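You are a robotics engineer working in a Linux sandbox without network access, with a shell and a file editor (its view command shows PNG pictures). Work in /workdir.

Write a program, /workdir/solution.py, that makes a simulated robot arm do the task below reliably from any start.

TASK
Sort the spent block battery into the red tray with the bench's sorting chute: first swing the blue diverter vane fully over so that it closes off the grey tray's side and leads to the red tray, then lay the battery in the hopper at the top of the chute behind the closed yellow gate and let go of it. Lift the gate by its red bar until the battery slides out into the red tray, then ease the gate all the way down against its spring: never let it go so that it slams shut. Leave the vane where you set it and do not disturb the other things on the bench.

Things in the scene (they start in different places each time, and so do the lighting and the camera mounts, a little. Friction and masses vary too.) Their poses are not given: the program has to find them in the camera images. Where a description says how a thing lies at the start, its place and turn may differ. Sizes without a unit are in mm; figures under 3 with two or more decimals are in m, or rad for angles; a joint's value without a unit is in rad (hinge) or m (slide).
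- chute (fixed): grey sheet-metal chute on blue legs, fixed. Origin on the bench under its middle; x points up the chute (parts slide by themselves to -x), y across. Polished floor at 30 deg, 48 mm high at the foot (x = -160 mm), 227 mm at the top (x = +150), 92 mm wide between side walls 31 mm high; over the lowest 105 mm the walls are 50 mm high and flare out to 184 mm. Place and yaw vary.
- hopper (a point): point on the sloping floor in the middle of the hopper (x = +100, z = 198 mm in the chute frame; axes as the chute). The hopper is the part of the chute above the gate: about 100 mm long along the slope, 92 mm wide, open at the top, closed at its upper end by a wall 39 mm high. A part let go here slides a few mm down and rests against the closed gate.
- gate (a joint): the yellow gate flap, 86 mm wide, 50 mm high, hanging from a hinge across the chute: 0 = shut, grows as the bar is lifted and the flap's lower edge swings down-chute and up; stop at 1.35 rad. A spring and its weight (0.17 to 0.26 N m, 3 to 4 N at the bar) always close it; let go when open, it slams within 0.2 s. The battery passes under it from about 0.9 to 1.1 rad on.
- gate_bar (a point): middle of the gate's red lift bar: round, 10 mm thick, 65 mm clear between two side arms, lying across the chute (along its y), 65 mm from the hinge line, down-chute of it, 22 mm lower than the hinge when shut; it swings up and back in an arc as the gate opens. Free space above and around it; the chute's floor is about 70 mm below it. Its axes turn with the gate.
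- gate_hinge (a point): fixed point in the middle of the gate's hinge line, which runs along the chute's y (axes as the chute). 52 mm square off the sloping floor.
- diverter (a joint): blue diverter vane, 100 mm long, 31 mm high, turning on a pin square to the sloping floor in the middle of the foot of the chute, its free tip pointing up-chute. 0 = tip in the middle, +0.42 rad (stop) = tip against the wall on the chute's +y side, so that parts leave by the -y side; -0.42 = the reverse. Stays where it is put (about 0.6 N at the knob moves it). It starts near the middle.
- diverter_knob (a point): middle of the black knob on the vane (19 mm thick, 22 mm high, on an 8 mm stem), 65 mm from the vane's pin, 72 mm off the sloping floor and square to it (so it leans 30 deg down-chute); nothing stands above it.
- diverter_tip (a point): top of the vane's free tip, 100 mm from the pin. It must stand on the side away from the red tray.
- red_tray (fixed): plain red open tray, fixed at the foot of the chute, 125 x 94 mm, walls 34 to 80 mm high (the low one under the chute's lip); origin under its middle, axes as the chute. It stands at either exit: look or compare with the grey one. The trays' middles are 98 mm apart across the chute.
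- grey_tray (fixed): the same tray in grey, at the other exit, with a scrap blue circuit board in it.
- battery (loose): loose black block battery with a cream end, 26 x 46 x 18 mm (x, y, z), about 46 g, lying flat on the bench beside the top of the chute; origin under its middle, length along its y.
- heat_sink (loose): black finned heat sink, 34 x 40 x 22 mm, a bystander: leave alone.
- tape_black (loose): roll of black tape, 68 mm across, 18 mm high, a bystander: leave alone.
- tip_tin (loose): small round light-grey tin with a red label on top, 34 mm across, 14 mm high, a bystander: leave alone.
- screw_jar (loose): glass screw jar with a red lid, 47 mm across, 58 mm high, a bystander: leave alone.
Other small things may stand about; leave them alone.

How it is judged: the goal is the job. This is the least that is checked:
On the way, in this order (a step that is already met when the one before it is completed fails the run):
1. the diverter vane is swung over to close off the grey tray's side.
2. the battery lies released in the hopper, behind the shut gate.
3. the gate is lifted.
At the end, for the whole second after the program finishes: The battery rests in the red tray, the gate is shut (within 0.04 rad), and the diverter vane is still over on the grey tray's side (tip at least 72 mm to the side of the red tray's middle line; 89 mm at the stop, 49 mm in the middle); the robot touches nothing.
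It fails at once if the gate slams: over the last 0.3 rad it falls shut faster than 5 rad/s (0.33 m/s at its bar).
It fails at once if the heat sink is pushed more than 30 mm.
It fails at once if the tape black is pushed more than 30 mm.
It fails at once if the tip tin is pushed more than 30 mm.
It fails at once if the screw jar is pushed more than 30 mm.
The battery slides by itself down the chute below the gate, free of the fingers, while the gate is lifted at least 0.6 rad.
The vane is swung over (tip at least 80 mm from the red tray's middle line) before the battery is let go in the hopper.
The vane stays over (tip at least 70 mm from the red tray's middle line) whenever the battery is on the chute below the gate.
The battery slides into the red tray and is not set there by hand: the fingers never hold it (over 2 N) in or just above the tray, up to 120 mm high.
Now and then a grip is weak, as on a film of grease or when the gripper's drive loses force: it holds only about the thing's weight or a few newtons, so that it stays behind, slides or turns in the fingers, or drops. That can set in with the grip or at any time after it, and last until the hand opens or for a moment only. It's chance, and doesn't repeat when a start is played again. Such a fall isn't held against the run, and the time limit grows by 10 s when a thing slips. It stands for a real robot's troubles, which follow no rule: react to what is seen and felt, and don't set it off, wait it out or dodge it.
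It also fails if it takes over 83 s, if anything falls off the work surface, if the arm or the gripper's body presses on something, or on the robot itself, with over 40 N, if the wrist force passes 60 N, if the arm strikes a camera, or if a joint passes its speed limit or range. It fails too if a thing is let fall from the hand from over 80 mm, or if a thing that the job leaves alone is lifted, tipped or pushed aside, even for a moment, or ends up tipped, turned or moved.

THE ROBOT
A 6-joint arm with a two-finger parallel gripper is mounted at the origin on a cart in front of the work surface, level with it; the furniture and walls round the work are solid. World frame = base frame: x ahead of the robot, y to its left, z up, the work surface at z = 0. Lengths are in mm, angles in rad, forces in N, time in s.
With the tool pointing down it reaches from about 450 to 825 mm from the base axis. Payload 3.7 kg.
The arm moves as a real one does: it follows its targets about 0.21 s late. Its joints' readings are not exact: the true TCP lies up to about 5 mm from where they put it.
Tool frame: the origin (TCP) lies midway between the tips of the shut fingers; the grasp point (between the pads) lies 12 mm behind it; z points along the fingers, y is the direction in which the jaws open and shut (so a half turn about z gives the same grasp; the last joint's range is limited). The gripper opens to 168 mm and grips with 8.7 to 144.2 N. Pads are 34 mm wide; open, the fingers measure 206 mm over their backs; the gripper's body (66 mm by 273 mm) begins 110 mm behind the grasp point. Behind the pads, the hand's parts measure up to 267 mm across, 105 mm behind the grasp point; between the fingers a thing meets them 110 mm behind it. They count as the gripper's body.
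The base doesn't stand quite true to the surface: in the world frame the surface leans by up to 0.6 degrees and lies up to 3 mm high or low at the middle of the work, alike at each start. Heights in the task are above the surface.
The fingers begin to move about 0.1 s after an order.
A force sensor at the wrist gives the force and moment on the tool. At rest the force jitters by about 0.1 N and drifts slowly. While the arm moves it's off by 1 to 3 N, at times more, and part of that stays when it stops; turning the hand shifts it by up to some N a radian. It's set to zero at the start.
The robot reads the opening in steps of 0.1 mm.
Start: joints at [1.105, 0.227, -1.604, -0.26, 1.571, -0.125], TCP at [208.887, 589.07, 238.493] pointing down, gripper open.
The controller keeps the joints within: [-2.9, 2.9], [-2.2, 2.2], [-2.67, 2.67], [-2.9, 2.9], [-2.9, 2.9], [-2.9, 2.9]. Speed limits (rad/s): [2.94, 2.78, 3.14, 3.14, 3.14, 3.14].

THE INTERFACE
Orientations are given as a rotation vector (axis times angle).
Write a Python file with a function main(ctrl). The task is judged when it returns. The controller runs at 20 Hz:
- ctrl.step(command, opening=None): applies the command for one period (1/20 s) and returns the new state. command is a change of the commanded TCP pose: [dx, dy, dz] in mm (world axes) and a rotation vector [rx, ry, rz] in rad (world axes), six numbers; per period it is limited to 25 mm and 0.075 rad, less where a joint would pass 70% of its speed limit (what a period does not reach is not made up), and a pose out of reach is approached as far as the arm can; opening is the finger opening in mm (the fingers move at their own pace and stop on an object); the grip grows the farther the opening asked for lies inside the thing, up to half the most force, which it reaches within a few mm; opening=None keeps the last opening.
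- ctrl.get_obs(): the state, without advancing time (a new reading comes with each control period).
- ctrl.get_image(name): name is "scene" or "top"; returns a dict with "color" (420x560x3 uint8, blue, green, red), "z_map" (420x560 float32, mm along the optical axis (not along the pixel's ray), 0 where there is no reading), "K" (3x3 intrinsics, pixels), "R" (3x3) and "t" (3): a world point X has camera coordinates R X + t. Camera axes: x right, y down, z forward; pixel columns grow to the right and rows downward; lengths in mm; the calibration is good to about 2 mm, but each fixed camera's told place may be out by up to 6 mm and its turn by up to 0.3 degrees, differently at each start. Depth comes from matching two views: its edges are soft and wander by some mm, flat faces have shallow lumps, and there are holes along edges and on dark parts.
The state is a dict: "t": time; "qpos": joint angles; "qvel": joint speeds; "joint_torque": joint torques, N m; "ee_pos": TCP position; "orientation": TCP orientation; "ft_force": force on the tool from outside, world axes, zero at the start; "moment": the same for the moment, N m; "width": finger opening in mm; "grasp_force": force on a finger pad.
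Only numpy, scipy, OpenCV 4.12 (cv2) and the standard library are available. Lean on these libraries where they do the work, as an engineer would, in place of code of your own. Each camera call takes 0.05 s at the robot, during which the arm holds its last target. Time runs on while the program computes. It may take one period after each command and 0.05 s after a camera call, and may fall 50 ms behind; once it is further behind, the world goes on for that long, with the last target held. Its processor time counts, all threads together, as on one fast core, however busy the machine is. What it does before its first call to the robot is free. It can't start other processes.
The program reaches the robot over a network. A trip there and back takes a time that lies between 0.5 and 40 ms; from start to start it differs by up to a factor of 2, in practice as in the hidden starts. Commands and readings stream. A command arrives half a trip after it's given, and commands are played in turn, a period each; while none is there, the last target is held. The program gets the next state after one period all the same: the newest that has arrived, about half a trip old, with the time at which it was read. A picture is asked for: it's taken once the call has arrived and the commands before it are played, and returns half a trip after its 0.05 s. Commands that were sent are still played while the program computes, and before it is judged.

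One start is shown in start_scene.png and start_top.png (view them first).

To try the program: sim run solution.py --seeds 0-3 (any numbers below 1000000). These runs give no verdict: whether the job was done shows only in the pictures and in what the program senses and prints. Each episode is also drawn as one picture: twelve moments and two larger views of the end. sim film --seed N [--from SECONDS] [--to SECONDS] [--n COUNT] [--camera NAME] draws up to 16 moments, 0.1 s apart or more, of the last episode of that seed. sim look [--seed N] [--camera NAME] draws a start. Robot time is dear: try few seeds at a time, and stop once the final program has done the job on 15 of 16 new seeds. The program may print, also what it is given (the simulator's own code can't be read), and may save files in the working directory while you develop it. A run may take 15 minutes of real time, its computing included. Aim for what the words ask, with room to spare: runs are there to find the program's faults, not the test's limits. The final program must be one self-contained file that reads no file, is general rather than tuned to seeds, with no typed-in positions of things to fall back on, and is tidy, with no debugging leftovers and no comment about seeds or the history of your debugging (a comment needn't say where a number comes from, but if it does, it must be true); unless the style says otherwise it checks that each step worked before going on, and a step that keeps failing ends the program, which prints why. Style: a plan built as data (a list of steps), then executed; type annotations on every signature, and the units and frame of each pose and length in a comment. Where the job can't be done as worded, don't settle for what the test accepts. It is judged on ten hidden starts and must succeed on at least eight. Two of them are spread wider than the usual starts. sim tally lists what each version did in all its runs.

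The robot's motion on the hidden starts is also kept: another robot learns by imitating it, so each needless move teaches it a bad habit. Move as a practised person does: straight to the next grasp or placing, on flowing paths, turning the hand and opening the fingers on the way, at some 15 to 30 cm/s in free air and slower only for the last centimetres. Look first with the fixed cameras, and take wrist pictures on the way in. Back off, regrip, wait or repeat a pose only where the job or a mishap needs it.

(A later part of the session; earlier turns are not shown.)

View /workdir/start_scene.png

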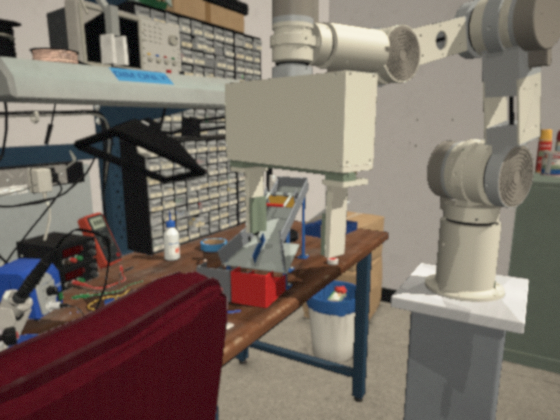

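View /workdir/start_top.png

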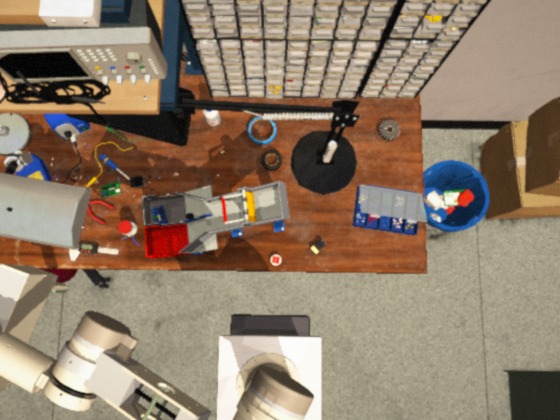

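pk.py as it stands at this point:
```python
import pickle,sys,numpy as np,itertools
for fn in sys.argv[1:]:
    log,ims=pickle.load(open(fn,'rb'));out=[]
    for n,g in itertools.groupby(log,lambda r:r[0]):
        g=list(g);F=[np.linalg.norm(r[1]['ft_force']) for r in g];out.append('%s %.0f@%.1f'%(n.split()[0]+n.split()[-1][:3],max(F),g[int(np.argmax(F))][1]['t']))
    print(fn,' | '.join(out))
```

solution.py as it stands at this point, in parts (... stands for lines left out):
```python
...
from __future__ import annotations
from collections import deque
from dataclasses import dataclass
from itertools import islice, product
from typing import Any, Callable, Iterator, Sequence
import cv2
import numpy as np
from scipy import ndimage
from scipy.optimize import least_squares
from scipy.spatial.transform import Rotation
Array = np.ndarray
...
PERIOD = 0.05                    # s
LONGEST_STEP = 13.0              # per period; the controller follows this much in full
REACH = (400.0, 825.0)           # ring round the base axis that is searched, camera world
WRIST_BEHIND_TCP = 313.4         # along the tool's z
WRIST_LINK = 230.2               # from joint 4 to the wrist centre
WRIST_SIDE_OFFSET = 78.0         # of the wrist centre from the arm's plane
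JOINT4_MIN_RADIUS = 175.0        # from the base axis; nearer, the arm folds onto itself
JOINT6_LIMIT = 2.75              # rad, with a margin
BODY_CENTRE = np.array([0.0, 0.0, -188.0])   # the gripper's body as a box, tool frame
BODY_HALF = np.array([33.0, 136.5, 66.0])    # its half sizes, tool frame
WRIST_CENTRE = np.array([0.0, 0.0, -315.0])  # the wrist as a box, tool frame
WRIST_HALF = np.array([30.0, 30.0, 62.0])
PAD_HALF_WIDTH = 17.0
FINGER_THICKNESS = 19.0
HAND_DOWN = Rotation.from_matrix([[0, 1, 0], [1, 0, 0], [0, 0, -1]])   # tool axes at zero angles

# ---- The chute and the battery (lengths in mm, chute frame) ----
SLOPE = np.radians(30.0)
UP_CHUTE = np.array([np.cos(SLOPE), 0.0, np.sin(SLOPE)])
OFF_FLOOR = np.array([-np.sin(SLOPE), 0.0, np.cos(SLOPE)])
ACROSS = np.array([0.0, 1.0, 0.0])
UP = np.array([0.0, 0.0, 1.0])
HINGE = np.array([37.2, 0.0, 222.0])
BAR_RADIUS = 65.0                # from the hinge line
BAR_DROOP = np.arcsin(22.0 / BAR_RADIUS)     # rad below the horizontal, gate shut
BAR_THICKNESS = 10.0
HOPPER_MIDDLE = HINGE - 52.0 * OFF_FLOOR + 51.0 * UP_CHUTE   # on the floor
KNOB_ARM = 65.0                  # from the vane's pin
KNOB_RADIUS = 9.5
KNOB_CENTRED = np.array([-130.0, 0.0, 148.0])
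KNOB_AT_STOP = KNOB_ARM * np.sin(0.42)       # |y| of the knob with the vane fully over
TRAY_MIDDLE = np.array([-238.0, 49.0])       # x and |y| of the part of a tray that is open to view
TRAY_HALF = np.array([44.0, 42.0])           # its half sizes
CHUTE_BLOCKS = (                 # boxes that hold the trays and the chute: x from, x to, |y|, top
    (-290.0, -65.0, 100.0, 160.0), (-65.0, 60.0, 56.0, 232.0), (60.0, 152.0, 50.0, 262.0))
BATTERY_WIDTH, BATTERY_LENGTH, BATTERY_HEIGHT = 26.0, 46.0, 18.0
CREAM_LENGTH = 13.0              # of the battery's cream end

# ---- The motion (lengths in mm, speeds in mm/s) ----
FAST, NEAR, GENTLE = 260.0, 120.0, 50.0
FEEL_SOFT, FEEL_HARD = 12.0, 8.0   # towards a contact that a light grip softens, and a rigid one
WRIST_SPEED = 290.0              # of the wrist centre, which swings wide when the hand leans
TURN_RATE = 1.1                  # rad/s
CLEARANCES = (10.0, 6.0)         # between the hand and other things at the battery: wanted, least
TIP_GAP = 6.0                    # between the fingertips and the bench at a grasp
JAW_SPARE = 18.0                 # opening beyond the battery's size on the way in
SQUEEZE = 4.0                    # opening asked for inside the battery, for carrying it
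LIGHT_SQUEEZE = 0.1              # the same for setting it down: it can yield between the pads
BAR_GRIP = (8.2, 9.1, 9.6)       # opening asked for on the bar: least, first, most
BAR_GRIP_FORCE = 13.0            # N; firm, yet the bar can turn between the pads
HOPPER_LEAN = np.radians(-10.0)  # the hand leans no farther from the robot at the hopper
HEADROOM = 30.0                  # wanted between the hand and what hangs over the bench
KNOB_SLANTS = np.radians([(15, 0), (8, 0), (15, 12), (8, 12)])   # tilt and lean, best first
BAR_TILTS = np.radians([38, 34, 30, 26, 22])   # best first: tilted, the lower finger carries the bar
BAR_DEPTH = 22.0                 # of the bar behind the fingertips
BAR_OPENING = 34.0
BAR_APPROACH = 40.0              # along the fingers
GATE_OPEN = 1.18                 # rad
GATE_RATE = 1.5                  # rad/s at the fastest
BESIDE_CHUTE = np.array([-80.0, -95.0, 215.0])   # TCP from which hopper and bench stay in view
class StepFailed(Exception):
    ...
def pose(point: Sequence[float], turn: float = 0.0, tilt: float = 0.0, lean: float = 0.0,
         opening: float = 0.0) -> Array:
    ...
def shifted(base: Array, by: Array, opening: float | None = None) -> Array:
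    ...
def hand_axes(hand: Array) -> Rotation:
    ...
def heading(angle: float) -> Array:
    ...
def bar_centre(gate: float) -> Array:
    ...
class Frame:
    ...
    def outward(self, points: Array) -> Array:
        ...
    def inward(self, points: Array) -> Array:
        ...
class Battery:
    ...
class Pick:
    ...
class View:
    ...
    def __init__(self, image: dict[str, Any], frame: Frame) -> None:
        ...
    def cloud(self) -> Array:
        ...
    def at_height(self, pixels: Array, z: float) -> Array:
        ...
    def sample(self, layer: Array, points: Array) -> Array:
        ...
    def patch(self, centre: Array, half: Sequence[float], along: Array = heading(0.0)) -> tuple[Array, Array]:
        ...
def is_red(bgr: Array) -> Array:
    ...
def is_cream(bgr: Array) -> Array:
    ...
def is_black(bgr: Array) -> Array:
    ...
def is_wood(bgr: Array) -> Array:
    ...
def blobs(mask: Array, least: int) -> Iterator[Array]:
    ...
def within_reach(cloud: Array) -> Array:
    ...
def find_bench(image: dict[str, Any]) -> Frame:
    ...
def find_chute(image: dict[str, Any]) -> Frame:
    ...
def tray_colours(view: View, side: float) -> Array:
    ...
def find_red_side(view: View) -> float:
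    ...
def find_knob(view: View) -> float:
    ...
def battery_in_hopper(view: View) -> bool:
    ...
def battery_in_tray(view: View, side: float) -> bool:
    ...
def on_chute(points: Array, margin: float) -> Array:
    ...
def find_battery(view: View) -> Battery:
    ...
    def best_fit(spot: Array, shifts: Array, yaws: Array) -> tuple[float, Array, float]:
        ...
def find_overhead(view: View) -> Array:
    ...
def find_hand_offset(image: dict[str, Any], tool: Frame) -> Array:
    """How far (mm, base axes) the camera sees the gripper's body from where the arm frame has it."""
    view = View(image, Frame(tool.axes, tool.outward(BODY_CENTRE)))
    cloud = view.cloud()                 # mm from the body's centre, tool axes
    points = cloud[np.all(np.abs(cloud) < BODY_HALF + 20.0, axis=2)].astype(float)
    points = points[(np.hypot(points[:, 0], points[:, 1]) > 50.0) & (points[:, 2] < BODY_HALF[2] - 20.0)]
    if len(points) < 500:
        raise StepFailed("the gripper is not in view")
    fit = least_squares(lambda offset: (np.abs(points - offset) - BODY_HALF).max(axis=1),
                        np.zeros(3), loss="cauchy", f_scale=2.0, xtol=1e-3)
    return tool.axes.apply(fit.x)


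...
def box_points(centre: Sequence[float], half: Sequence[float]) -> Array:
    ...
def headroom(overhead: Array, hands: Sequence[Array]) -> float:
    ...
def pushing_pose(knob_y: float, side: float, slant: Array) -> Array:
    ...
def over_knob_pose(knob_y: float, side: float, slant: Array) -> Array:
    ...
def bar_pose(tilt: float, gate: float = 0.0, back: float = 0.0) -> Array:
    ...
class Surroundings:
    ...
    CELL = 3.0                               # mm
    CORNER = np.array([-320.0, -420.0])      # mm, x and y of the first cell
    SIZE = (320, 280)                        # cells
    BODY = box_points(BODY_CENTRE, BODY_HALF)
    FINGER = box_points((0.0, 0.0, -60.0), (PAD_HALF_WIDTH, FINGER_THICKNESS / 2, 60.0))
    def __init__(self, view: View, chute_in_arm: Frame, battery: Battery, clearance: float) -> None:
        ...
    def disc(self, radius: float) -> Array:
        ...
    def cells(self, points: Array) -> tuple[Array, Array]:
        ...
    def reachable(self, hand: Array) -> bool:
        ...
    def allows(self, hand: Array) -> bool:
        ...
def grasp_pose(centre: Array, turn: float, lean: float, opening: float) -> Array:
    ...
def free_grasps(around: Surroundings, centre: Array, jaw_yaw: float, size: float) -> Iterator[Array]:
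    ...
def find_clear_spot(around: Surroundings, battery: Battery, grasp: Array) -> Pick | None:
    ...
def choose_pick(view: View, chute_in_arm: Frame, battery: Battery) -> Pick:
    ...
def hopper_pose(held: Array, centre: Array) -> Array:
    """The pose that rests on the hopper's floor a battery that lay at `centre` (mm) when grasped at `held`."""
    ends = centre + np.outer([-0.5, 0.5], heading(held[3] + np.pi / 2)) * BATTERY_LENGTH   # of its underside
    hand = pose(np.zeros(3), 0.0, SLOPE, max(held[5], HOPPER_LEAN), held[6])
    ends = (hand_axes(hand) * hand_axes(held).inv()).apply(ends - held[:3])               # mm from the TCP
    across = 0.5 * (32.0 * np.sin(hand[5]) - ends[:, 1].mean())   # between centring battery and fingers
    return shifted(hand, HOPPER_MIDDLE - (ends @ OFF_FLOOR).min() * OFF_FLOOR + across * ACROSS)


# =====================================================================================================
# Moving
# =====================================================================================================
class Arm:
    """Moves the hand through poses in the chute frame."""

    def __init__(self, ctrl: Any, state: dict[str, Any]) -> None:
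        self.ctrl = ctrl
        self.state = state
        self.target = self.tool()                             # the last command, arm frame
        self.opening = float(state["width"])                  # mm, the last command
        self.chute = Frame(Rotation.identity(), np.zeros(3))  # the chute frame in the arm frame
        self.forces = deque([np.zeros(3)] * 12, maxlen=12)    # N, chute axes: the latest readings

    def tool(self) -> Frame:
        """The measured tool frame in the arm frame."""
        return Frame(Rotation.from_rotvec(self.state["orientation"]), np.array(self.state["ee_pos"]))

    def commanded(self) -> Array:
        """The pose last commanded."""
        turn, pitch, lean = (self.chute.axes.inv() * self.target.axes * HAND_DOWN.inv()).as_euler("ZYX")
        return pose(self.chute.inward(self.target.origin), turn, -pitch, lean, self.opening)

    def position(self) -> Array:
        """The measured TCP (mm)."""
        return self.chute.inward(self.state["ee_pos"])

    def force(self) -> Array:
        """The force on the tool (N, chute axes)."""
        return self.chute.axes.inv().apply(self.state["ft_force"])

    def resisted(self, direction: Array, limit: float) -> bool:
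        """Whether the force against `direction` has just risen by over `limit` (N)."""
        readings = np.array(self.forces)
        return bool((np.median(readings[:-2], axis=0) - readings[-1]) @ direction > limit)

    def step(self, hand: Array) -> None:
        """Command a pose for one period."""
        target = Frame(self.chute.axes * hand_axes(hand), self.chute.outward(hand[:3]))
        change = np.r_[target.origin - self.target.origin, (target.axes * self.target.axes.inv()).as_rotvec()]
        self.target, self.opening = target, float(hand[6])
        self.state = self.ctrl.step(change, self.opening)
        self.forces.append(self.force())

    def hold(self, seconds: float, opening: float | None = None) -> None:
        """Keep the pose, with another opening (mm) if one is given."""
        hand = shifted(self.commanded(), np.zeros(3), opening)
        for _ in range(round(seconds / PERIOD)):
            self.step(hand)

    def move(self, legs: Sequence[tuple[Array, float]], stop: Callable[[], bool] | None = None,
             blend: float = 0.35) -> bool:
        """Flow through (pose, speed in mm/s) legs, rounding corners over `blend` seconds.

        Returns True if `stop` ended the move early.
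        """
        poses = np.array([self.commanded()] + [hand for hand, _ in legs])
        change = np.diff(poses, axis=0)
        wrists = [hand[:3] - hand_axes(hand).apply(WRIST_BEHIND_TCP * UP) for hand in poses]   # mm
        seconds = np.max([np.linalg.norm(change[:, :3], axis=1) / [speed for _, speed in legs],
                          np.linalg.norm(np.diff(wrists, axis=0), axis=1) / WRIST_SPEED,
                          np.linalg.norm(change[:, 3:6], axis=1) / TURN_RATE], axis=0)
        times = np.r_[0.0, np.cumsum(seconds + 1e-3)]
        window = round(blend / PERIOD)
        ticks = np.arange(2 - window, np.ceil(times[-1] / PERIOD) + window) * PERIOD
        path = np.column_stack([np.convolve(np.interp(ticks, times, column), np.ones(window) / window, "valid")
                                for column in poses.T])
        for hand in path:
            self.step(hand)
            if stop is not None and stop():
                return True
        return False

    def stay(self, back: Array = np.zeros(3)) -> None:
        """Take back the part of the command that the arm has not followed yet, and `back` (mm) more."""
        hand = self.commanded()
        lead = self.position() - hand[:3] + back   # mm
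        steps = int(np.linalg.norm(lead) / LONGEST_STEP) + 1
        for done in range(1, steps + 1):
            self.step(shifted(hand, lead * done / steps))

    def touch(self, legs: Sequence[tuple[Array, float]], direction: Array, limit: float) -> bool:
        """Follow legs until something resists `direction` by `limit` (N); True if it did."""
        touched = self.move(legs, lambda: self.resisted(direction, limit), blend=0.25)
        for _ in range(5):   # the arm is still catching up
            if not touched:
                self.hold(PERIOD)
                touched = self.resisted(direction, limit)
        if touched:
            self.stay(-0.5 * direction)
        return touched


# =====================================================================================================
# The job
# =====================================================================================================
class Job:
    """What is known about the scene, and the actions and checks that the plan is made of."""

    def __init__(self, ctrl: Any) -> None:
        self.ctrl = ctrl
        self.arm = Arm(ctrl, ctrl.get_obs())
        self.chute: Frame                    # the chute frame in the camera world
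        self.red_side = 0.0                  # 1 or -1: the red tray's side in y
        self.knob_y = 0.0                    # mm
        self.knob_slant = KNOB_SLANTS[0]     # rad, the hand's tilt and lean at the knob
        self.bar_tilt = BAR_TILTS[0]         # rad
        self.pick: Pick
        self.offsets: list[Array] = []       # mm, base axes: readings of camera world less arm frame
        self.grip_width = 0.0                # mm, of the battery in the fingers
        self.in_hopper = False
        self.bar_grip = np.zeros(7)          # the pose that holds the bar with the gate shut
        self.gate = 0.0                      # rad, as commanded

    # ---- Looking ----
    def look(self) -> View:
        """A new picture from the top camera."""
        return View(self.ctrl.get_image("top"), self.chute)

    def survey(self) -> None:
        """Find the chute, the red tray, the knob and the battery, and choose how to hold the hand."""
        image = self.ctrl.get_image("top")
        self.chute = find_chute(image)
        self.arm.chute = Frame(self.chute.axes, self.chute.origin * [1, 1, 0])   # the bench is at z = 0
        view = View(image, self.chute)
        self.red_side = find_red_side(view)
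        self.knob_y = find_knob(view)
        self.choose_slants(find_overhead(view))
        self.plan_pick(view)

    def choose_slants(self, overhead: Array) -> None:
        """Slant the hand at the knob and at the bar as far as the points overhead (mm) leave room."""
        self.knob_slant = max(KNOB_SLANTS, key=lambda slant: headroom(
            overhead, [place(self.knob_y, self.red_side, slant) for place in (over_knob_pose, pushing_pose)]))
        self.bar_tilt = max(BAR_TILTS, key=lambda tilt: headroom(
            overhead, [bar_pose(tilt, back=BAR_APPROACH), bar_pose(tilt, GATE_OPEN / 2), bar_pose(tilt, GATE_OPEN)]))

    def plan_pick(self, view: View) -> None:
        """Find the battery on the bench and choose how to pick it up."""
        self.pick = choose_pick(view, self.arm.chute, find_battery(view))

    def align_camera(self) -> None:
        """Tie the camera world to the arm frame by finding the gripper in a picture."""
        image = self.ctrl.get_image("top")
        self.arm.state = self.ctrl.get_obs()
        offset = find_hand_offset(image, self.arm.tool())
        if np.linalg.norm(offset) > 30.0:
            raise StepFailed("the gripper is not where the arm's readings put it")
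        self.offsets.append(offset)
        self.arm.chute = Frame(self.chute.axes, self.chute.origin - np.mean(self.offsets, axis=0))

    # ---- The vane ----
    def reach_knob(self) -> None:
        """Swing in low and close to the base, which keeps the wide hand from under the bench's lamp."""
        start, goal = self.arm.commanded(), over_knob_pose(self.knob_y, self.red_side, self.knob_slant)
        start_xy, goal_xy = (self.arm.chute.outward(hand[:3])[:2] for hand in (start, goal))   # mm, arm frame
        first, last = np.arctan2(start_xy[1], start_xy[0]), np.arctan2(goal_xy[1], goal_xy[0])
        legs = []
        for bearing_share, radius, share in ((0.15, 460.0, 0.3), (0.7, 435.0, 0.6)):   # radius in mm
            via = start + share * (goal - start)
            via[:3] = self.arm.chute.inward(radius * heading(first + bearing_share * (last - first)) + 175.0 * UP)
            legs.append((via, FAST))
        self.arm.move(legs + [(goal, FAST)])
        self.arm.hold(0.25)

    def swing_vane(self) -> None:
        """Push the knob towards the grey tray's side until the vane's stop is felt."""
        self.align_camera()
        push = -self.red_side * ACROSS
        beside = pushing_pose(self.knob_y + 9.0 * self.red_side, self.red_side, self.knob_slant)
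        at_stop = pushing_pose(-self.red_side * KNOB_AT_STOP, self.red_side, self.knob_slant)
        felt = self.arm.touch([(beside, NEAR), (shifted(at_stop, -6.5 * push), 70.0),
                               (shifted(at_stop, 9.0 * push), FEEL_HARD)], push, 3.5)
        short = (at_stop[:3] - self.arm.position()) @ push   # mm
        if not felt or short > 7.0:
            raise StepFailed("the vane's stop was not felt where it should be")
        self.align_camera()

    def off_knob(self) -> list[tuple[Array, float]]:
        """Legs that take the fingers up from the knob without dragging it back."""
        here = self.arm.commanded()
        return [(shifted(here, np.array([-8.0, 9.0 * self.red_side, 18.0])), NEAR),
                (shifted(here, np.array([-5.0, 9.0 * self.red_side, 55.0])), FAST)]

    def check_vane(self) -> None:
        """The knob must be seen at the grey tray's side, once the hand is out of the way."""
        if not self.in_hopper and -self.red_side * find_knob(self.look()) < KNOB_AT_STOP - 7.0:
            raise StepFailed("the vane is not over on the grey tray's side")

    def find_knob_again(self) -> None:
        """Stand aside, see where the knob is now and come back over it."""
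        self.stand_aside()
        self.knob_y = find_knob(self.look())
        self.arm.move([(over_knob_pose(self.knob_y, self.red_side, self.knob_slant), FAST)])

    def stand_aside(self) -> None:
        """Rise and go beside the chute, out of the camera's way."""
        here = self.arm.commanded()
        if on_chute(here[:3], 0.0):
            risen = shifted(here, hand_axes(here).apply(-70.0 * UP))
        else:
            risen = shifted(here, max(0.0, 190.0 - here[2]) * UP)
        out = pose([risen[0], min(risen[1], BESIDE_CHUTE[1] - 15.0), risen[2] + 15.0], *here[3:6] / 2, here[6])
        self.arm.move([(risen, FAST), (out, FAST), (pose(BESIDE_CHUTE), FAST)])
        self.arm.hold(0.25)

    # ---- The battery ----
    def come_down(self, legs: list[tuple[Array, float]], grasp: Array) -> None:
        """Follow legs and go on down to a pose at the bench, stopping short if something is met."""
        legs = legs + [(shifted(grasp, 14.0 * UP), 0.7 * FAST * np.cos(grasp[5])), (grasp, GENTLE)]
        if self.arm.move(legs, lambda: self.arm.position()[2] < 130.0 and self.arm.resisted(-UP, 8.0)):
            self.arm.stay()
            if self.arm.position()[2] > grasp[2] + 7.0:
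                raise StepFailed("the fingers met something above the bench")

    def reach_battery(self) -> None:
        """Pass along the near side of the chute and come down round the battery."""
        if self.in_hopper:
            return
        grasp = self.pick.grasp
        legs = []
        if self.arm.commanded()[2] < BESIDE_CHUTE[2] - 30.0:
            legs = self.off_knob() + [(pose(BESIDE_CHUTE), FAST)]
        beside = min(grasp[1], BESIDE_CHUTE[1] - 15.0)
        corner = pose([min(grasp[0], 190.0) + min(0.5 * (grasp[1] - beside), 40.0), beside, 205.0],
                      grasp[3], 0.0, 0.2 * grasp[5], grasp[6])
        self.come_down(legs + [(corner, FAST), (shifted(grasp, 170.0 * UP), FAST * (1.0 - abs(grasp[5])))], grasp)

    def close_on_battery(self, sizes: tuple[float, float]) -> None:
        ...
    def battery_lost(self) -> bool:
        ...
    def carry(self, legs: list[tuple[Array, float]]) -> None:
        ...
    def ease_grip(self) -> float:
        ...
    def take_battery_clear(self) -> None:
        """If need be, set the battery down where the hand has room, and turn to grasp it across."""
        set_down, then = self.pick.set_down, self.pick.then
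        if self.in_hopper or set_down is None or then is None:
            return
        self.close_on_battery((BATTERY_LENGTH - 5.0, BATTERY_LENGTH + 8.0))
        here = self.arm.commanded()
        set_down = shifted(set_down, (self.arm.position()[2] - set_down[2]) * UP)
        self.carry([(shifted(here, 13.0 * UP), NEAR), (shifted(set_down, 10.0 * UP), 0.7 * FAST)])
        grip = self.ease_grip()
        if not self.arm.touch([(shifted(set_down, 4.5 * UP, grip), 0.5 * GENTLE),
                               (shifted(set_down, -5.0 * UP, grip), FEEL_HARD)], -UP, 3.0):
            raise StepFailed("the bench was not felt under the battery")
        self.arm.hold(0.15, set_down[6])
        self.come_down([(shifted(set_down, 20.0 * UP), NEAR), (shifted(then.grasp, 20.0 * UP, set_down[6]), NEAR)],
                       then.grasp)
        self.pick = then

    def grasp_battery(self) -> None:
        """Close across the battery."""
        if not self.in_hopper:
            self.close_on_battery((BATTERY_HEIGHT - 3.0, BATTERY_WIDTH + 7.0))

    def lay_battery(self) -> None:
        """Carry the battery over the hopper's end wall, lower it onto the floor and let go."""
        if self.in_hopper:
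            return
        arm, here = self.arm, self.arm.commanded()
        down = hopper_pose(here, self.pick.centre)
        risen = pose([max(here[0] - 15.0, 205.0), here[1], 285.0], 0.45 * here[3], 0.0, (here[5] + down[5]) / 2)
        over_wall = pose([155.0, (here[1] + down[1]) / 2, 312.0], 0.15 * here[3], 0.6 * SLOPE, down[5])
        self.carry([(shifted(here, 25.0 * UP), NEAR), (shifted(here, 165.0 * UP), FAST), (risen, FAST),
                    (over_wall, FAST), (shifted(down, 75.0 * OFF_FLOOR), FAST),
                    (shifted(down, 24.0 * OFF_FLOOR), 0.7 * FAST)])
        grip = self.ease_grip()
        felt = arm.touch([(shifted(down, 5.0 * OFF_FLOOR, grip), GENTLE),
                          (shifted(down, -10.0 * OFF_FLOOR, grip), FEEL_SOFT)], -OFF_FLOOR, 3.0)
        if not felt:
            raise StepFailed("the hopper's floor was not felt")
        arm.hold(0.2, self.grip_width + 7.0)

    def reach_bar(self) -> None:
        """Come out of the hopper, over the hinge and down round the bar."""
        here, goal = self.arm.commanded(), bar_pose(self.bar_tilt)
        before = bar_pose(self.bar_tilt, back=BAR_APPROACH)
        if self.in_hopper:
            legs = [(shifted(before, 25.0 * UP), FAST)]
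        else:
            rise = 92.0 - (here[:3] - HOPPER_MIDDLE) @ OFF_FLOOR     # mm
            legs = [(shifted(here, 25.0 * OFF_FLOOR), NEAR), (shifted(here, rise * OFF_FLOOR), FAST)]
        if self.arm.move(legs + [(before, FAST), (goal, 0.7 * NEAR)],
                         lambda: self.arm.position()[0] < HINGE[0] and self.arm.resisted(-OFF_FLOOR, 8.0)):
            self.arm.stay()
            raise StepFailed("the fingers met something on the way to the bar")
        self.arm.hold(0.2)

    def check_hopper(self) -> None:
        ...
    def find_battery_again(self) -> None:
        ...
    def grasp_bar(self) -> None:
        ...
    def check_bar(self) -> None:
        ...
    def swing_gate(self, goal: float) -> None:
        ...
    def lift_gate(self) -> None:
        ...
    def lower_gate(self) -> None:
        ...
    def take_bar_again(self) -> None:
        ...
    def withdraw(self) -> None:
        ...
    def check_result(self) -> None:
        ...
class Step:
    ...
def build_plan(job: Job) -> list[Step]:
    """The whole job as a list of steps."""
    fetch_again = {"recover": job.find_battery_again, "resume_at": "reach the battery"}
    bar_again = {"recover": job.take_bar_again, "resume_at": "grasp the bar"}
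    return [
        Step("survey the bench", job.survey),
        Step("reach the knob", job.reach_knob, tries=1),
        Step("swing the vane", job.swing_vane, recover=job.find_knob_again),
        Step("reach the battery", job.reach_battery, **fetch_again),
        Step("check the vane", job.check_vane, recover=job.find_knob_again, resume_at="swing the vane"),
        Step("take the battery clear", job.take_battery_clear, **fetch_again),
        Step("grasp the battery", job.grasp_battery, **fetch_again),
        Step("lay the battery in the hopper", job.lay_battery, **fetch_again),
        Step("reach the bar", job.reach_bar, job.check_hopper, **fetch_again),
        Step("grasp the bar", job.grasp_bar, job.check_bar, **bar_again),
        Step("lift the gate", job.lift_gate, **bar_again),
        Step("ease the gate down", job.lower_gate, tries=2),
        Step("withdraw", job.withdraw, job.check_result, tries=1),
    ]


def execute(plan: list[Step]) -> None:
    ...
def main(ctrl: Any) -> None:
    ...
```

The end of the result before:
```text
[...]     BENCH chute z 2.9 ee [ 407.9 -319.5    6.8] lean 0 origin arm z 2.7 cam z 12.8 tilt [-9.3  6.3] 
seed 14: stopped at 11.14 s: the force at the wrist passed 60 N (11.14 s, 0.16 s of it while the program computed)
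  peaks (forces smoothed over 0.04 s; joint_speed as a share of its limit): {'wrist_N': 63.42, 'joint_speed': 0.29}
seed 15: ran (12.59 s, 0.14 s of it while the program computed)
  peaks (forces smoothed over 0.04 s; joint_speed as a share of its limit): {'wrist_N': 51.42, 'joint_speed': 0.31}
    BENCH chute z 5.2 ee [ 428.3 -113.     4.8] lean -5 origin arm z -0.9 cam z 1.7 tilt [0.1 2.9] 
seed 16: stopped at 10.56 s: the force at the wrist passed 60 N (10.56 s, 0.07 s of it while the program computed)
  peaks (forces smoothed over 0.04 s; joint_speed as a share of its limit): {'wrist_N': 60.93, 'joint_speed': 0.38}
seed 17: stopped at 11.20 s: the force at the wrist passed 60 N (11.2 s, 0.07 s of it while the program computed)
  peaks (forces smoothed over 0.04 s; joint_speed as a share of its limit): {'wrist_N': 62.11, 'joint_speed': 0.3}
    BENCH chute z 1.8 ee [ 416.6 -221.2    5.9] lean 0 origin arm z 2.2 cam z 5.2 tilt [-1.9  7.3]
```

```bash
cd /workdir; python3 - <<'E'
s=open('solution.py').read()
def rep(a,b):
    global s
    assert s.count(a)==1,(s.count(a),a);s=s.replace(a,b)
def between(a,b,new):
    global s
    i=s.index(a);j=s.index(b,i);s=s[:i]+new+s[j:]
rep("-188.0])","-188.5])");rep("BODY_HALF = np.array([33.0, 136.5, 66.0])    # its half sizes, tool frame\n","BODY_HALF = np.array([33.0, 136.5, 66.5])    # its half sizes, tool frame\nBODY_SEEN_HALF = np.array([33.0, 134.0, 66.5])   # the same as they are fitted to depth readings\n")
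rep("(np.abs(points - offset) - BODY_HALF)","(np.abs(points - offset) - BODY_SEEN_HALF)")
rep("PAD_HALF_WIDTH = 17.0\n","TIP_DROOP = 5.0                  # with the arm folded in low, the fingertips are this much lower than reckoned\nPAD_HALF_WIDTH = 17.0\n")
rep("TIP_GAP = 6.0 ","TIP_GAP = 6.0 ")
rep('''    def come_down(self''','''    def bench_lift(self) -> Array:
        """What to add (mm) to poses at the bench.

        Its level is taken midway between where the camera puts it and the level of the base.
        """
        return (TIP_DROOP - self.arm.chute.outward(self.pick.centre)[2] / 2) * UP

    def come_down(self''')
rep("        grasp = self.pick.grasp\n","        grasp = shifted(self.pick.grasp, self.bench_lift())\n")
between("        set_down = shifted(set_down, (self.arm.position()","    def grasp_battery",'''        set_down = shifted(set_down, (self.arm.position()[2] + 1.5 - set_down[2]) * UP)
        self.carry([(shifted(here, 13.0 * UP), NEAR), (shifted(set_down, 7.0 * UP), 0.7 * FAST)])
        self.arm.touch([(shifted(set_down, np.zeros(3), self.ease_grip()), 0.5 * GENTLE)], -UP, 3.0)
        self.arm.hold(0.15, set_down[6])
        self.pick = then
        grasp = shifted(then.grasp, self.bench_lift())
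        self.come_down([(shifted(set_down, 18.0 * UP), NEAR), (shifted(grasp, 18.0 * UP, set_down[6]), NEAR)], grasp)

''')
rep("hopper_pose(here, self.pick.centre)","hopper_pose(here, self.pick.centre + self.bench_lift())")
between("        felt = arm.touch([(shifted(down, 5.0","        arm.hold(0.2, self.grip_width + 7.0)",'''        # The fingertips stop short of the floor even if the battery gives way between them.
        arm.touch([(shifted(down, 5.0 * OFF_FLOOR, grip), GENTLE),
                   (shifted(down, -(TIP_GAP - 1.0) * OFF_FLOOR, grip), FEEL_SOFT)], -OFF_FLOOR, 3.0)
''')
rep('''            self.arm.stay()
            if self.arm.position()[2] > grasp[2] + 7.0:
                raise StepFailed("the fingers met something above the bench")''','''            self.arm.stay(3.0 * UP)
            raise StepFailed("the hand met something on its way down")''')
rep("stopping short if something is met","stopping if something is met")
open('solution.py','w').write(s)
E
cat solution.py tail.py > dev.py; sim run dev.py --seeds 10,12,13,14 | grep -v -E "check the|reach the knob"; python3 pk.py $(ls -t exp/r_*|head -4)
```

```text
seed 10: ran (28.16 s, 0.12 s of it while the program computed)
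  peaks (forces smoothed over 0.04 s; joint_speed as a share of its limit): {'wrist_N': 18.55, 'joint_speed': 0.53}
  printed:
     0.00 survey the bench [-486.5 -390.9  240.5] w 168.0 g 0.0 [0. 0. 0.]  (array([215., -37.,   6.,  82.,   0.]), True, array([544.,  61.,  -5.]), -1.0, array([15.,  0., 38.]))
     5.37 swing the vane [-129.2    0.9  137.5] w 0.4 g 7.9 [  1.3 -15.5  12.2] [[1.6, -1.2, -3.1], [-0.8, 2.6, -3.4]] 
     9.32 reach the battery [215.7 -35.8  18.2] w 63.9 g 0.0 [ 0.4 -0.  -1.3]  
    13.74 take the battery clear [215.3 -96.1  17.1] w 44.1 g 0.0 [-0.3  0.2 -0.5]  
    14.24 grasp the battery [215.4 -96.1  12.9] w 25.8 g 72.1 [-0.3 -0.8  4.5]  
    18.34 lay the battery in the hopper [103.5  -0.1 209.6] w 31.1 g 0.1 [-0.2 -0.  -0.5]  
    20.34 reach the bar [-10.9   0.2 184.4] w 34.0 g 0.0 [ 0.1  0.5 -0.7]  
    21.21 grasp the bar [ -7.    0.8 185.5] w 9.2 g 3.8 [3.4 1.8 1.6]  
    22.86 lift the gate [  7.2  -1.3 256.2] w 9.5 g 28.8 [  5.5   4.9 -11.8]  
    24.77 ease the gate down [ -8.1   0.2 187.8] w 24.1 g 0.0 [-0.2  0.3  0. ]  
    26.77 withdraw [ 64.7   0.2 315.4] w 34.0 g 0.0 [0.8 0.3 0.5]  
    DONE
    /workdir/exp/r_544_61.pkl
seed 12: ran (24.64 s, 0.12 s of it while the program computed)
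  peaks (forces smoothed over 0.04 s; joint_speed as a share of its limit): {'wrist_N': 24.45, 'joint_speed': 0.52}
  printed:
     0.00 survey the bench [-473.7 -376.3  242.9] w 168.0 g 0.0 [0. 0. 0.]  (array([263., -13.,   6.,  90.,   0.]), False, array([534.,  76.,  -2.]), -1.0, array([15.,  0., 38.]))
     5.15 swing the vane [-128.1   -0.5  137.8] w 0.4 g 9.8 [  2.1 -20.4  15.8] [[-0.3, 4.4, -0.7], [-0.2, 5.6, -0.4]] 
     9.35 reach the battery [263.2 -12.7  17.2] w 43.9 g 0.0 [-0.1 -0.3 -0.6]  
     9.35 take the battery clear [263.2 -12.7  17.2] w 43.9 g 0.0 [-0.1 -0.3 -0.6]  
     9.93 grasp the battery [262.7 -12.8  12.4] w 25.8 g 72.1 [-0.8 -2.   6.3]  
    14.48 lay the battery in the hopper [103.2   0.3 210.2] w 30.8 g 0.1 [-0.7 -0.4 -0.5]  
    16.48 reach the bar [-11.    0.2 184.4] w 34.0 g 0.0 [-0.3 -0.1 -0.4]  
    17.57 grasp the bar [ -9.    0.6 183.8] w 9.2 g 3.3 [ 2.5 -5.8  7.2]  
    19.22 lift the gate [  5.1  -0.6 256.5] w 9.5 g 30.3 [  7.2   6.  -14.2]  
    21.25 ease the gate down [-10.2   0.7 186.2] w 23.5 g 0.0 [-0.  -0.2  0. ]  
    23.25 withdraw [ 64.6   0.3 315.1] w 34.0 g 0.0 [ 0.2 -0.   0.7]  
    DONE
    /workdir/exp/r_534_76.pkl
seed 13: ran (25.02 s, 0.15 s of it while the program computed)
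  peaks (forces smoothed over 0.04 s; joint_speed as a share of its limit): {'wrist_N': 24.14, 'joint_speed': 0.3}
  printed:
     0.00 survey the bench [-514.2 -343.5  244.2] w 168.0 g 0.0 [0. 0. 0.]  (array([370., -81.,   6.,  16.,   0.]), False, array([518.,  50.,  13.]), -1.0, array([15.,  0., 38.]))
     5.22 swing the vane [-127.4    0.5  138.1] w 0.4 g 9.7 [  1.  -19.4  15.6] [[2.5, 3.8, 9.5], [1.5, 4.0, 10.6]] 
     9.32 reach the battery [369.9 -80.7  15.4] w 43.9 g 0.0 [-0.3  0.2 -0.6]  
     9.32 take the battery clear [369.9 -80.7  15.4] w 43.9 g 0.0 [-0.3  0.2 -0.6]  
     9.89 grasp the battery [370.  -80.8  10.2] w 25.7 g 72.1 [-1.4 -0.7  6.7]  
    14.59 lay the battery in the hopper [103.9   0.3 208.9] w 30.7 g 0.1 [-1.3  0.7 -1.4]  
    16.59 reach the bar [-11.    0.1 184.4] w 34.0 g 0.0 [-0.6  0.7 -0.7]  
    17.62 grasp the bar [-11.8  -0.  181.9] w 9.5 g 15.8 [-8.3  4.1  0.9]  
    19.27 lift the gate [  2.1  -0.2 254.1] w 9.8 g 14.7 [-7.3  1.9  0.8]  
    21.59 ease the gate down [-11.    0.5 181.4] w 23.5 g 0.0 [-1.   0.6 -0.4]  
    23.64 withdraw [ 64.6   0.1 315.3] w 34.0 g 0.0 [-0.   0.9  0.2]  
    DONE
    /workdir/exp/r_518_50.pkl
seed 14: ran (23.66 s, 0.1 s of it while the program computed)
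  peaks (forces smoothed over 0.04 s; joint_speed as a share of its limit): {'wrist_N': 31.64, 'joint_speed': 0.36}
  printed:
     0.00 survey the bench [-557.4 -234.1  242.8] w 168.0 g 0.0 [0. 0. 0.]  (array([ 217., -119.,    6.,   12.,    0.]), False, array([506.,  60.,  16.]), 1.0, array([15.,  0., 38.]))
     4.88 swing the vane [-128.8    2.2  138.7] w 0.4 g 12.3 [ -2.   23.9 -22.5] [[-2.9, 5.9, 11.9], [-3.7, 8.9, 13.1]] 
     8.48 reach the battery [ 216.8 -117.9   13.5] w 43.9 g 0.0 [-0.2  0.2 -0.4]  
     8.48 take the battery clear [ 216.8 -117.9   13.5] w 43.9 g 0.0 [-0.2  0.2 -0.4]  
     9.12 grasp the battery [ 217.5 -117.9    9.5] w 25.6 g 72.1 [-1.4 -1.9  7.4]  
    13.12 lay the battery in the hopper [102.5   0.1 211.3] w 30.5 g 0.1 [-0.8 -0.3 -0.7]  
    15.12 reach the bar [-10.9   0.1 184.2] w 34.0 g 0.0 [0.3 0.4 0.1]  
    16.20 grasp the bar [-11.5   0.  182.3] w 9.8 g 26.3 [-6.2  1.4  0.7]  
    17.85 lift the gate [  2.5  -0.4 254. ] w 9.9 g 14.2 [-5.5  0.1 -0.3]  
    20.23 ease the gate down [-10.3   0.1 181. ] w 23.5 g 0.0 [0.2 0.  0.1]  
    22.27 withdraw [ 64.7   0.  315.4] w 34.0 g 0.0 [ 0.5 -0.1  0.1]  
    DONE
    /workdir/exp/r_506_60.pkl
seed 10 drawn, picture: /workdir/pics/film_38_10.png
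seed 12 drawn, picture: /workdir/pics/film_38_12.png
seed 13 drawn, picture: /workdir/pics/film_38_13.png
seed 14 drawn, picture: /workdir/pics/film_38_14.png
4 run
exp/r_544_61.pkl reachkno 2@2.8 | swingvan 13@5.3 | reachbat 18@5.4 | takecle 7@10.0 | graspbat 5@14.2 | layhop 13@18.2 | reachbar 4@19.7 | graspbar 15@20.9 | liftgat 19@22.5 | easedow 19@24.4 | withdrawwit 2@26.1
exp/r_518_50.pkl reachkno 3@2.7 | swingvan 18@5.1 | reachbat 24@5.3 | graspbat 7@9.9 | layhop 18@14.4 | reachbar 4@16.0 | graspbar 16@17.5 | liftgat 19@18.3 | easedow 8@19.9 | withdrawwit 3@22.3
exp/r_506_60.pkl reachkno 3@1.3 | swingvan 23@4.8 | reachbat 32@4.9 | graspbat 8@9.1 | layhop 16@13.0 | reachbar 3@13.9 | graspbar 13@15.9 | liftgat 19@17.2 | easedow 15@19.9 | withdrawwit 3@21.0
exp/r_534_76.pkl reachkno 3@1.2 | swingvan 20@5.1 | reachbat 25@5.2 | graspbat 7@9.9 | layhop 17@14.3 | reachbar 3@15.9 | graspbar 21@17.4 | liftgat 22@18.9 | easedow 17@19.4 | withdrawwit 3@21.9
```

```bash
cd /workdir; sed -i 's/-6.5 \* push), 70.0)/-7.5 * push), 70.0)/; s/job.lower_gate, tries=2)/job.lower_gate)/' solution.py; awk 'length>120' solution.py; sim run solution.py --seeds 100-107
```

```text
seed 100: ran (28.51 s, 0.12 s of it while the program computed)
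  peaks (forces smoothed over 0.04 s; joint_speed as a share of its limit): {'wrist_N': 25.7, 'joint_speed': 0.53}
  printed:
    Done: the battery is in the red tray.
seed 101: ran (25.53 s, 0.09 s of it while the program computed)
  peaks (forces smoothed over 0.04 s; joint_speed as a share of its limit): {'wrist_N': 22.51, 'joint_speed': 0.5}
  printed:
    Done: the battery is in the red tray.
seed 102: ran (24.37 s, 0.12 s of it while the program computed)
  peaks (forces smoothed over 0.04 s; joint_speed as a share of its limit): {'wrist_N': 28.68, 'joint_speed': 0.35}
  printed:
    Done: the battery is in the red tray.
seed 103: ran (24.73 s, 0.07 s of it while the program computed)
  peaks (forces smoothed over 0.04 s; joint_speed as a share of its limit): {'wrist_N': 32.08, 'joint_speed': 0.31}
  printed:
    Done: the battery is in the red tray.
seed 104: ran (24.5 s, 0.05 s of it while the program computed)
  peaks (forces smoothed over 0.04 s; joint_speed as a share of its limit): {'wrist_N': 25.51, 'joint_speed': 0.29}
  printed:
    Done: the battery is in the red tray.
seed 105: ran (23.62 s, 0.07 s of it while the program computed)
  peaks (forces smoothed over 0.04 s; joint_speed as a share of its limit): {'wrist_N': 21.92, 'joint_speed': 0.5}
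  printed:
    Done: the battery is in the red tray.
seed 106: ran (24.65 s, 0.17 s of it while the program computed)
  peaks (forces smoothed over 0.04 s; joint_speed as a share of its limit): {'wrist_N': 22.89, 'joint_speed': 0.52}
  printed:
    Done: the battery is in the red tray.
seed 107: ran (23.96 s, 0.1 s of it while the program computed)
  peaks (forces smoothed over 0.04 s; joint_speed as a share of its limit): {'wrist_N': 25.08, 'joint_speed': 0.42}
  printed:
    Done: the battery is in the red tray.
seed 100 drawn, picture: /workdir/pics/film_46_100.png
seed 101 drawn, picture: /workdir/pics/film_46_101.png
seed 102 drawn, picture: /workdir/pics/film_46_102.png
seed 103 drawn, picture: /workdir/pics/film_46_103.png
seed 104 drawn, picture: /workdir/pics/film_46_104.png
seed 105 drawn, picture: /workdir/pics/film_46_105.png
seed 106 drawn, picture: /workdir/pics/film_46_106.png
seed 107 drawn, picture: /workdir/pics/film_46_107.png
8 run
```

```bash
cd /workdir; sim run solution.py --seeds 108-115 | grep -v drawn; python3 - <<'E'
import cv2,glob,numpy as np
T=[]
for s in range(100,116):
    f=sorted(glob.glob(f'pics/film_*_{s}.png'))[-1];im=cv2.imread(f);t=cv2.resize(im[675+160:675+310,110:390],None,fx=1.7,fy=1.7,interpolation=cv2.INTER_CUBIC);cv2.putText(t,str(s),(5,20),0,.7,(0,255,255),2);T.append(t)
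cv2.imwrite('a.png',np.vstack([np.hstack(T[i:i+4]) for i in range(0,16,4)]))
E
```

View /workdir/a.png

```text
seed 108: ran (23.91 s, 0.07 s of it while the program computed)
  peaks (forces smoothed over 0.04 s; joint_speed as a share of its limit): {'wrist_N': 23.36, 'joint_speed': 0.36}
  printed:
    Done: the battery is in the red tray.
seed 109: ran (24.73 s, 0.09 s of it while the program computed)
  peaks (forces smoothed over 0.04 s; joint_speed as a share of its limit): {'wrist_N': 26.4, 'joint_speed': 0.3}
  printed:
    Done: the battery is in the red tray.
seed 110: ran (25.57 s, 0.08 s of it while the program computed)
  peaks (forces smoothed over 0.04 s; joint_speed as a share of its limit): {'wrist_N': 24.88, 'joint_speed': 0.3}
  printed:
    Done: the battery is in the red tray.
seed 111: ran (24.34 s, 0.09 s of it while the program computed)
  peaks (forces smoothed over 0.04 s; joint_speed as a share of its limit): {'wrist_N': 21.57, 'joint_speed': 0.34}
  printed:
    Done: the battery is in the red tray.
seed 112: ran (24.89 s, 0.17 s of it while the program computed)
  peaks (forces smoothed over 0.04 s; joint_speed as a share of its limit): {'wrist_N': 29.01, 'joint_speed': 0.33}
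  printed:
    Done: the battery is in the red tray.
seed 113: ran (25.47 s, 0.07 s of it while the program computed)
  peaks (forces smoothed over 0.04 s; joint_speed as a share of its limit): {'wrist_N': 22.33, 'joint_speed': 0.52}
  printed:
    Done: the battery is in the red tray.
seed 114: ran (29.47 s, 0.16 s of it while the program computed)
  peaks (forces smoothed over 0.04 s; joint_speed as a share of its limit): {'wrist_N': 28.56, 'joint_speed': 0.49}
  printed:
    Done: the battery is in the red tray.
seed 115: ran (24.45 s, 0.11 s of it while the program computed)
  peaks (forces smoothed over 0.04 s; joint_speed as a share of its limit): {'wrist_N': 27.78, 'joint_speed': 0.48}
  printed:
    Done: the battery is in the red tray.
8 run
```

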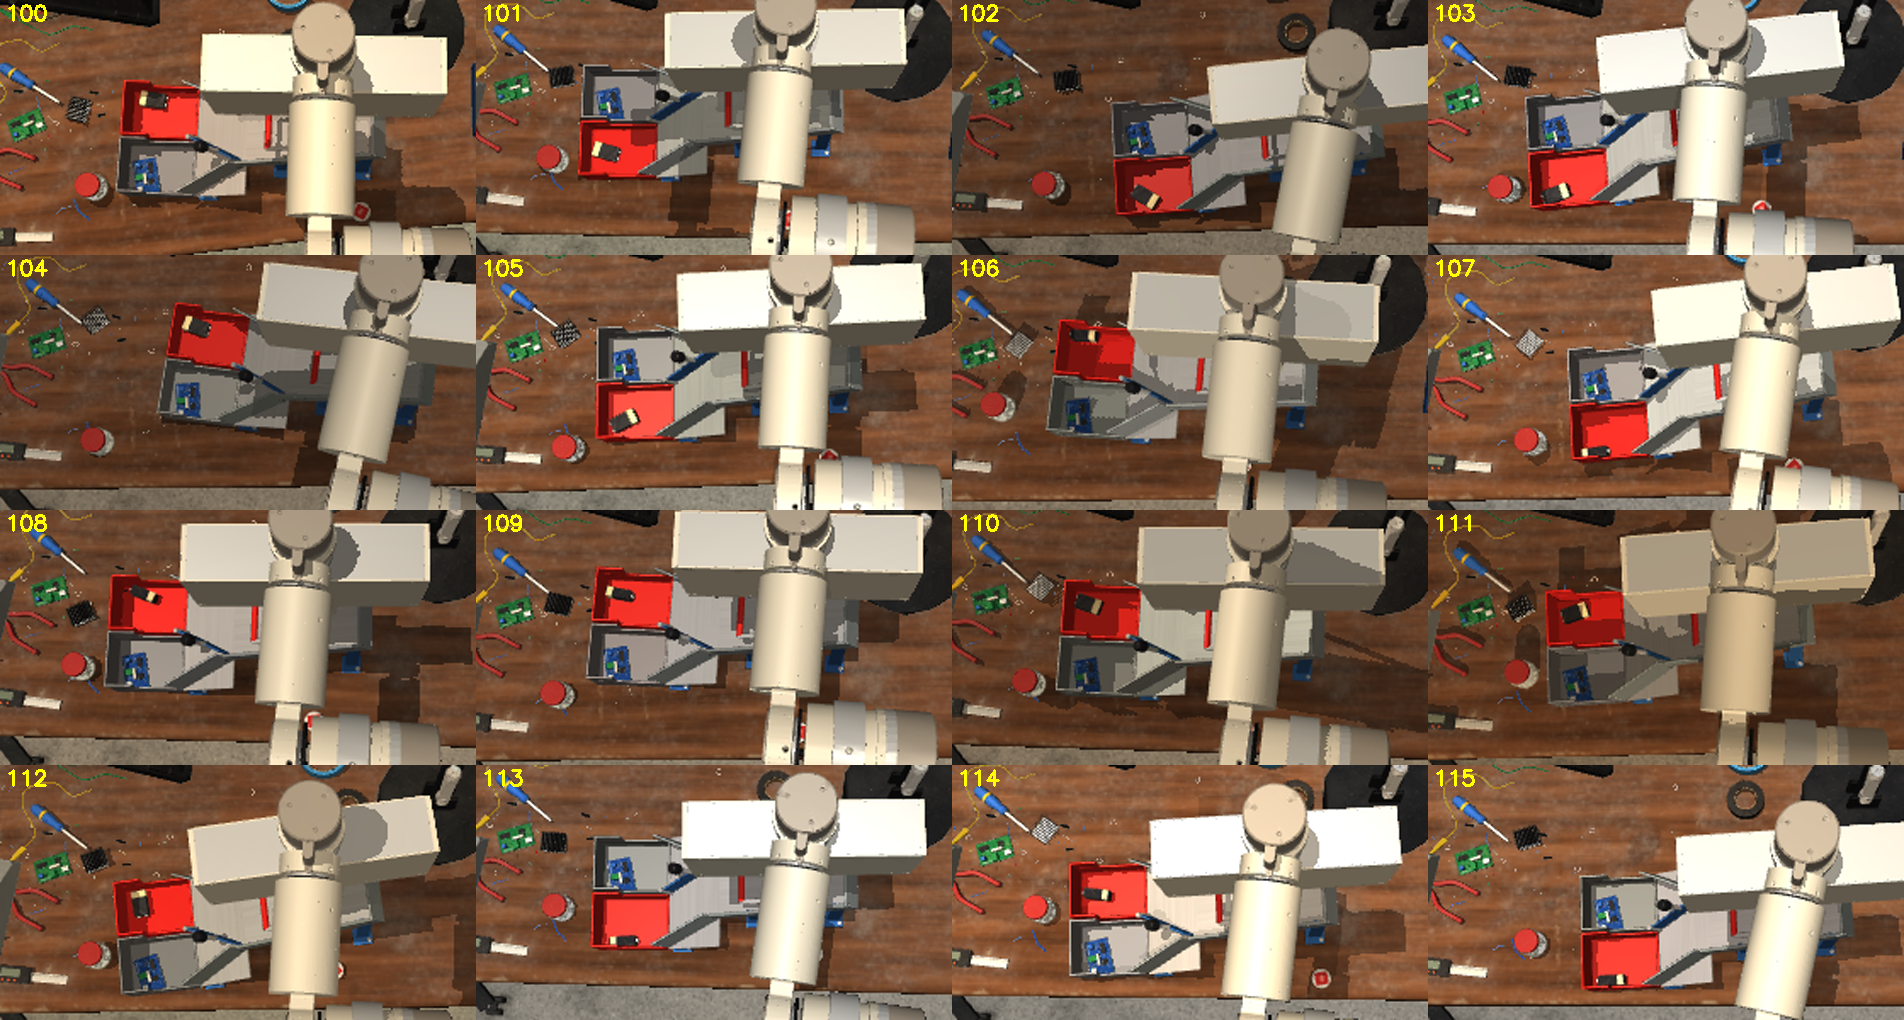

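```bash
cd /workdir; sim film --seed 115 --from 16 --to 22.5 --n 16 --camera scene; sim tally | tail -25; python3 - <<'E'
import ast,re
s=open('solution.py').read();t=ast.parse(s)
for n in ast.walk(t):
    if isinstance(n,ast.FunctionDef):
        if n.returns is None or any(a.annotation is None and a.arg!='self' for a in n.args.args):print('unannotated',n.name)
        if len(re.findall(r'\b'+n.name+r'\b',s))<2:print('unused',n.name)
for c in re.findall(r'^([A-Z_0-9]+) =',s,re.M):
    if len(re.findall(r'\b'+c+r'\b',s))<2:print('unused',c)
print(len(s.splitlines()),re.findall('seed|debug|open\(',s))
E
```

```text
picture: /workdir/pics/part_1_115.png
versions 1-1: 12 runs
version 2, e1.py: 1 runs, on seeds 1; peak wrist force 58 N, highest fall 0 mm, largest shift of a thing to be left alone 0 mm
version 3, e1.py: 1 runs, on seeds 1; peak wrist force 2 N, highest fall 0 mm, largest shift of a thing to be left alone 0 mm
version 4, dev.py: 1 runs, on seeds 1; peak wrist force 61 N, highest fall 0 mm, largest shift of a thing to be left alone 0 mm
version 5, dev.py: 1 runs, on seeds 1; peak wrist force 24 N, highest fall 16 mm, largest shift of a thing to be left alone 0 mm
version 6, dev.py: 4 runs, on seeds 2-5; peak wrist force 43 N, highest fall 23 mm, largest shift of a thing to be left alone 0 mm
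version 7, dev.py: 4 runs, on seeds 5-8; peak wrist force 34 N, highest fall 24 mm, largest shift of a thing to be left alone 0 mm
version 8, dev.py: 1 runs, on seeds 9; peak wrist force 22 N, highest fall 24 mm, largest shift of a thing to be left alone 0 mm
version 9, dev.py: 2 runs, on seeds 10-11; peak wrist force 60 N, highest fall 18 mm, largest shift of a thing to be left alone 0 mm
version 10, dev.py: 1 runs, on seeds 10; peak wrist force 73 N, highest fall 0 mm, largest shift of a thing to be left alone 0 mm
version 11, dev.py: 6 runs, on seeds 12-17; peak wrist force 63 N, highest fall 0 mm, largest shift of a thing to be left alone 0 mm
version 12, dev.py: 4 runs, on seeds 10,12-14; peak wrist force 32 N, highest fall 26 mm, largest shift of a thing to be left alone 0 mm
version 13, solution.py as it stands: 16 runs, on seeds 100-115; peak wrist force 32 N, highest fall 26 mm, largest shift of a thing to be left alone 0 mm
unused main
1017 []
<stdin>:9: SyntaxWarning: invalid escape sequence '\('
```

View /workdir/pics/part_1_115.png

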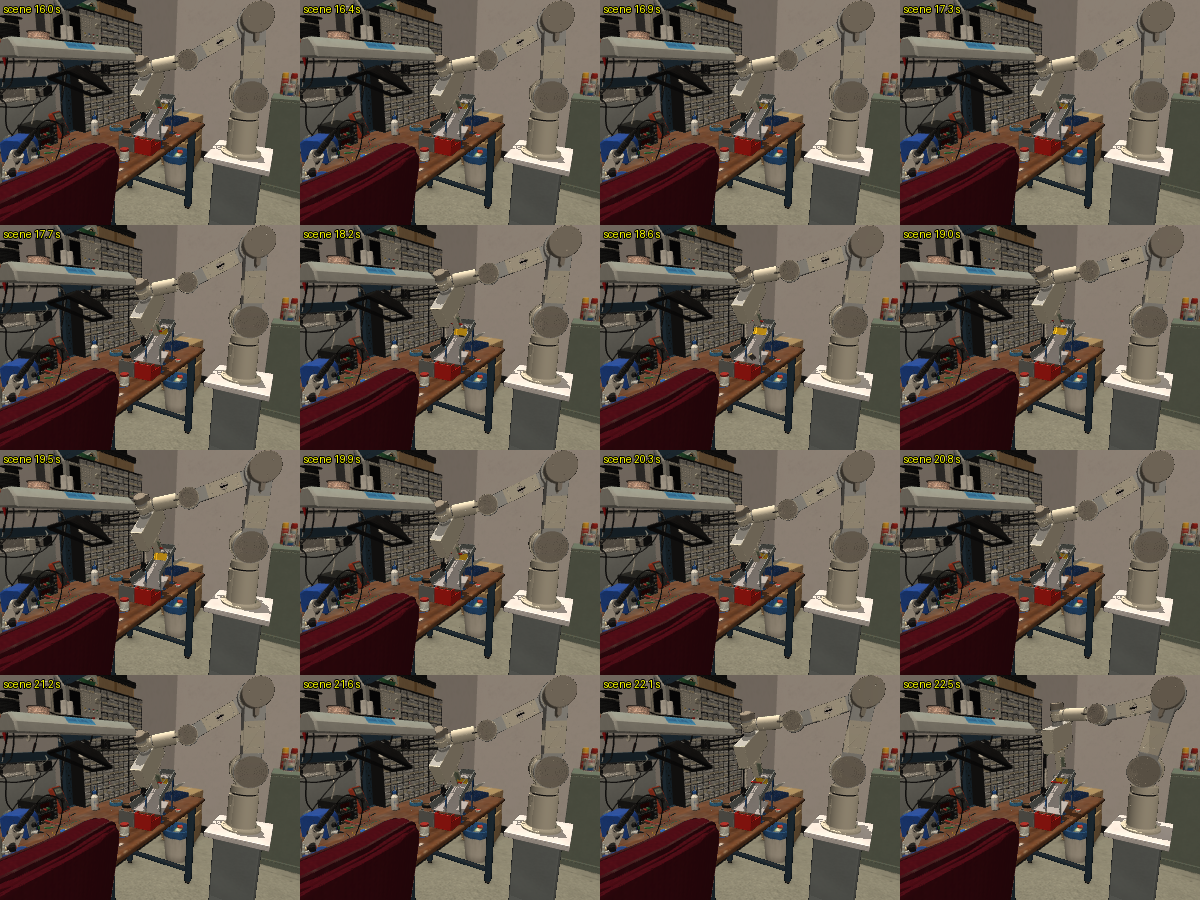

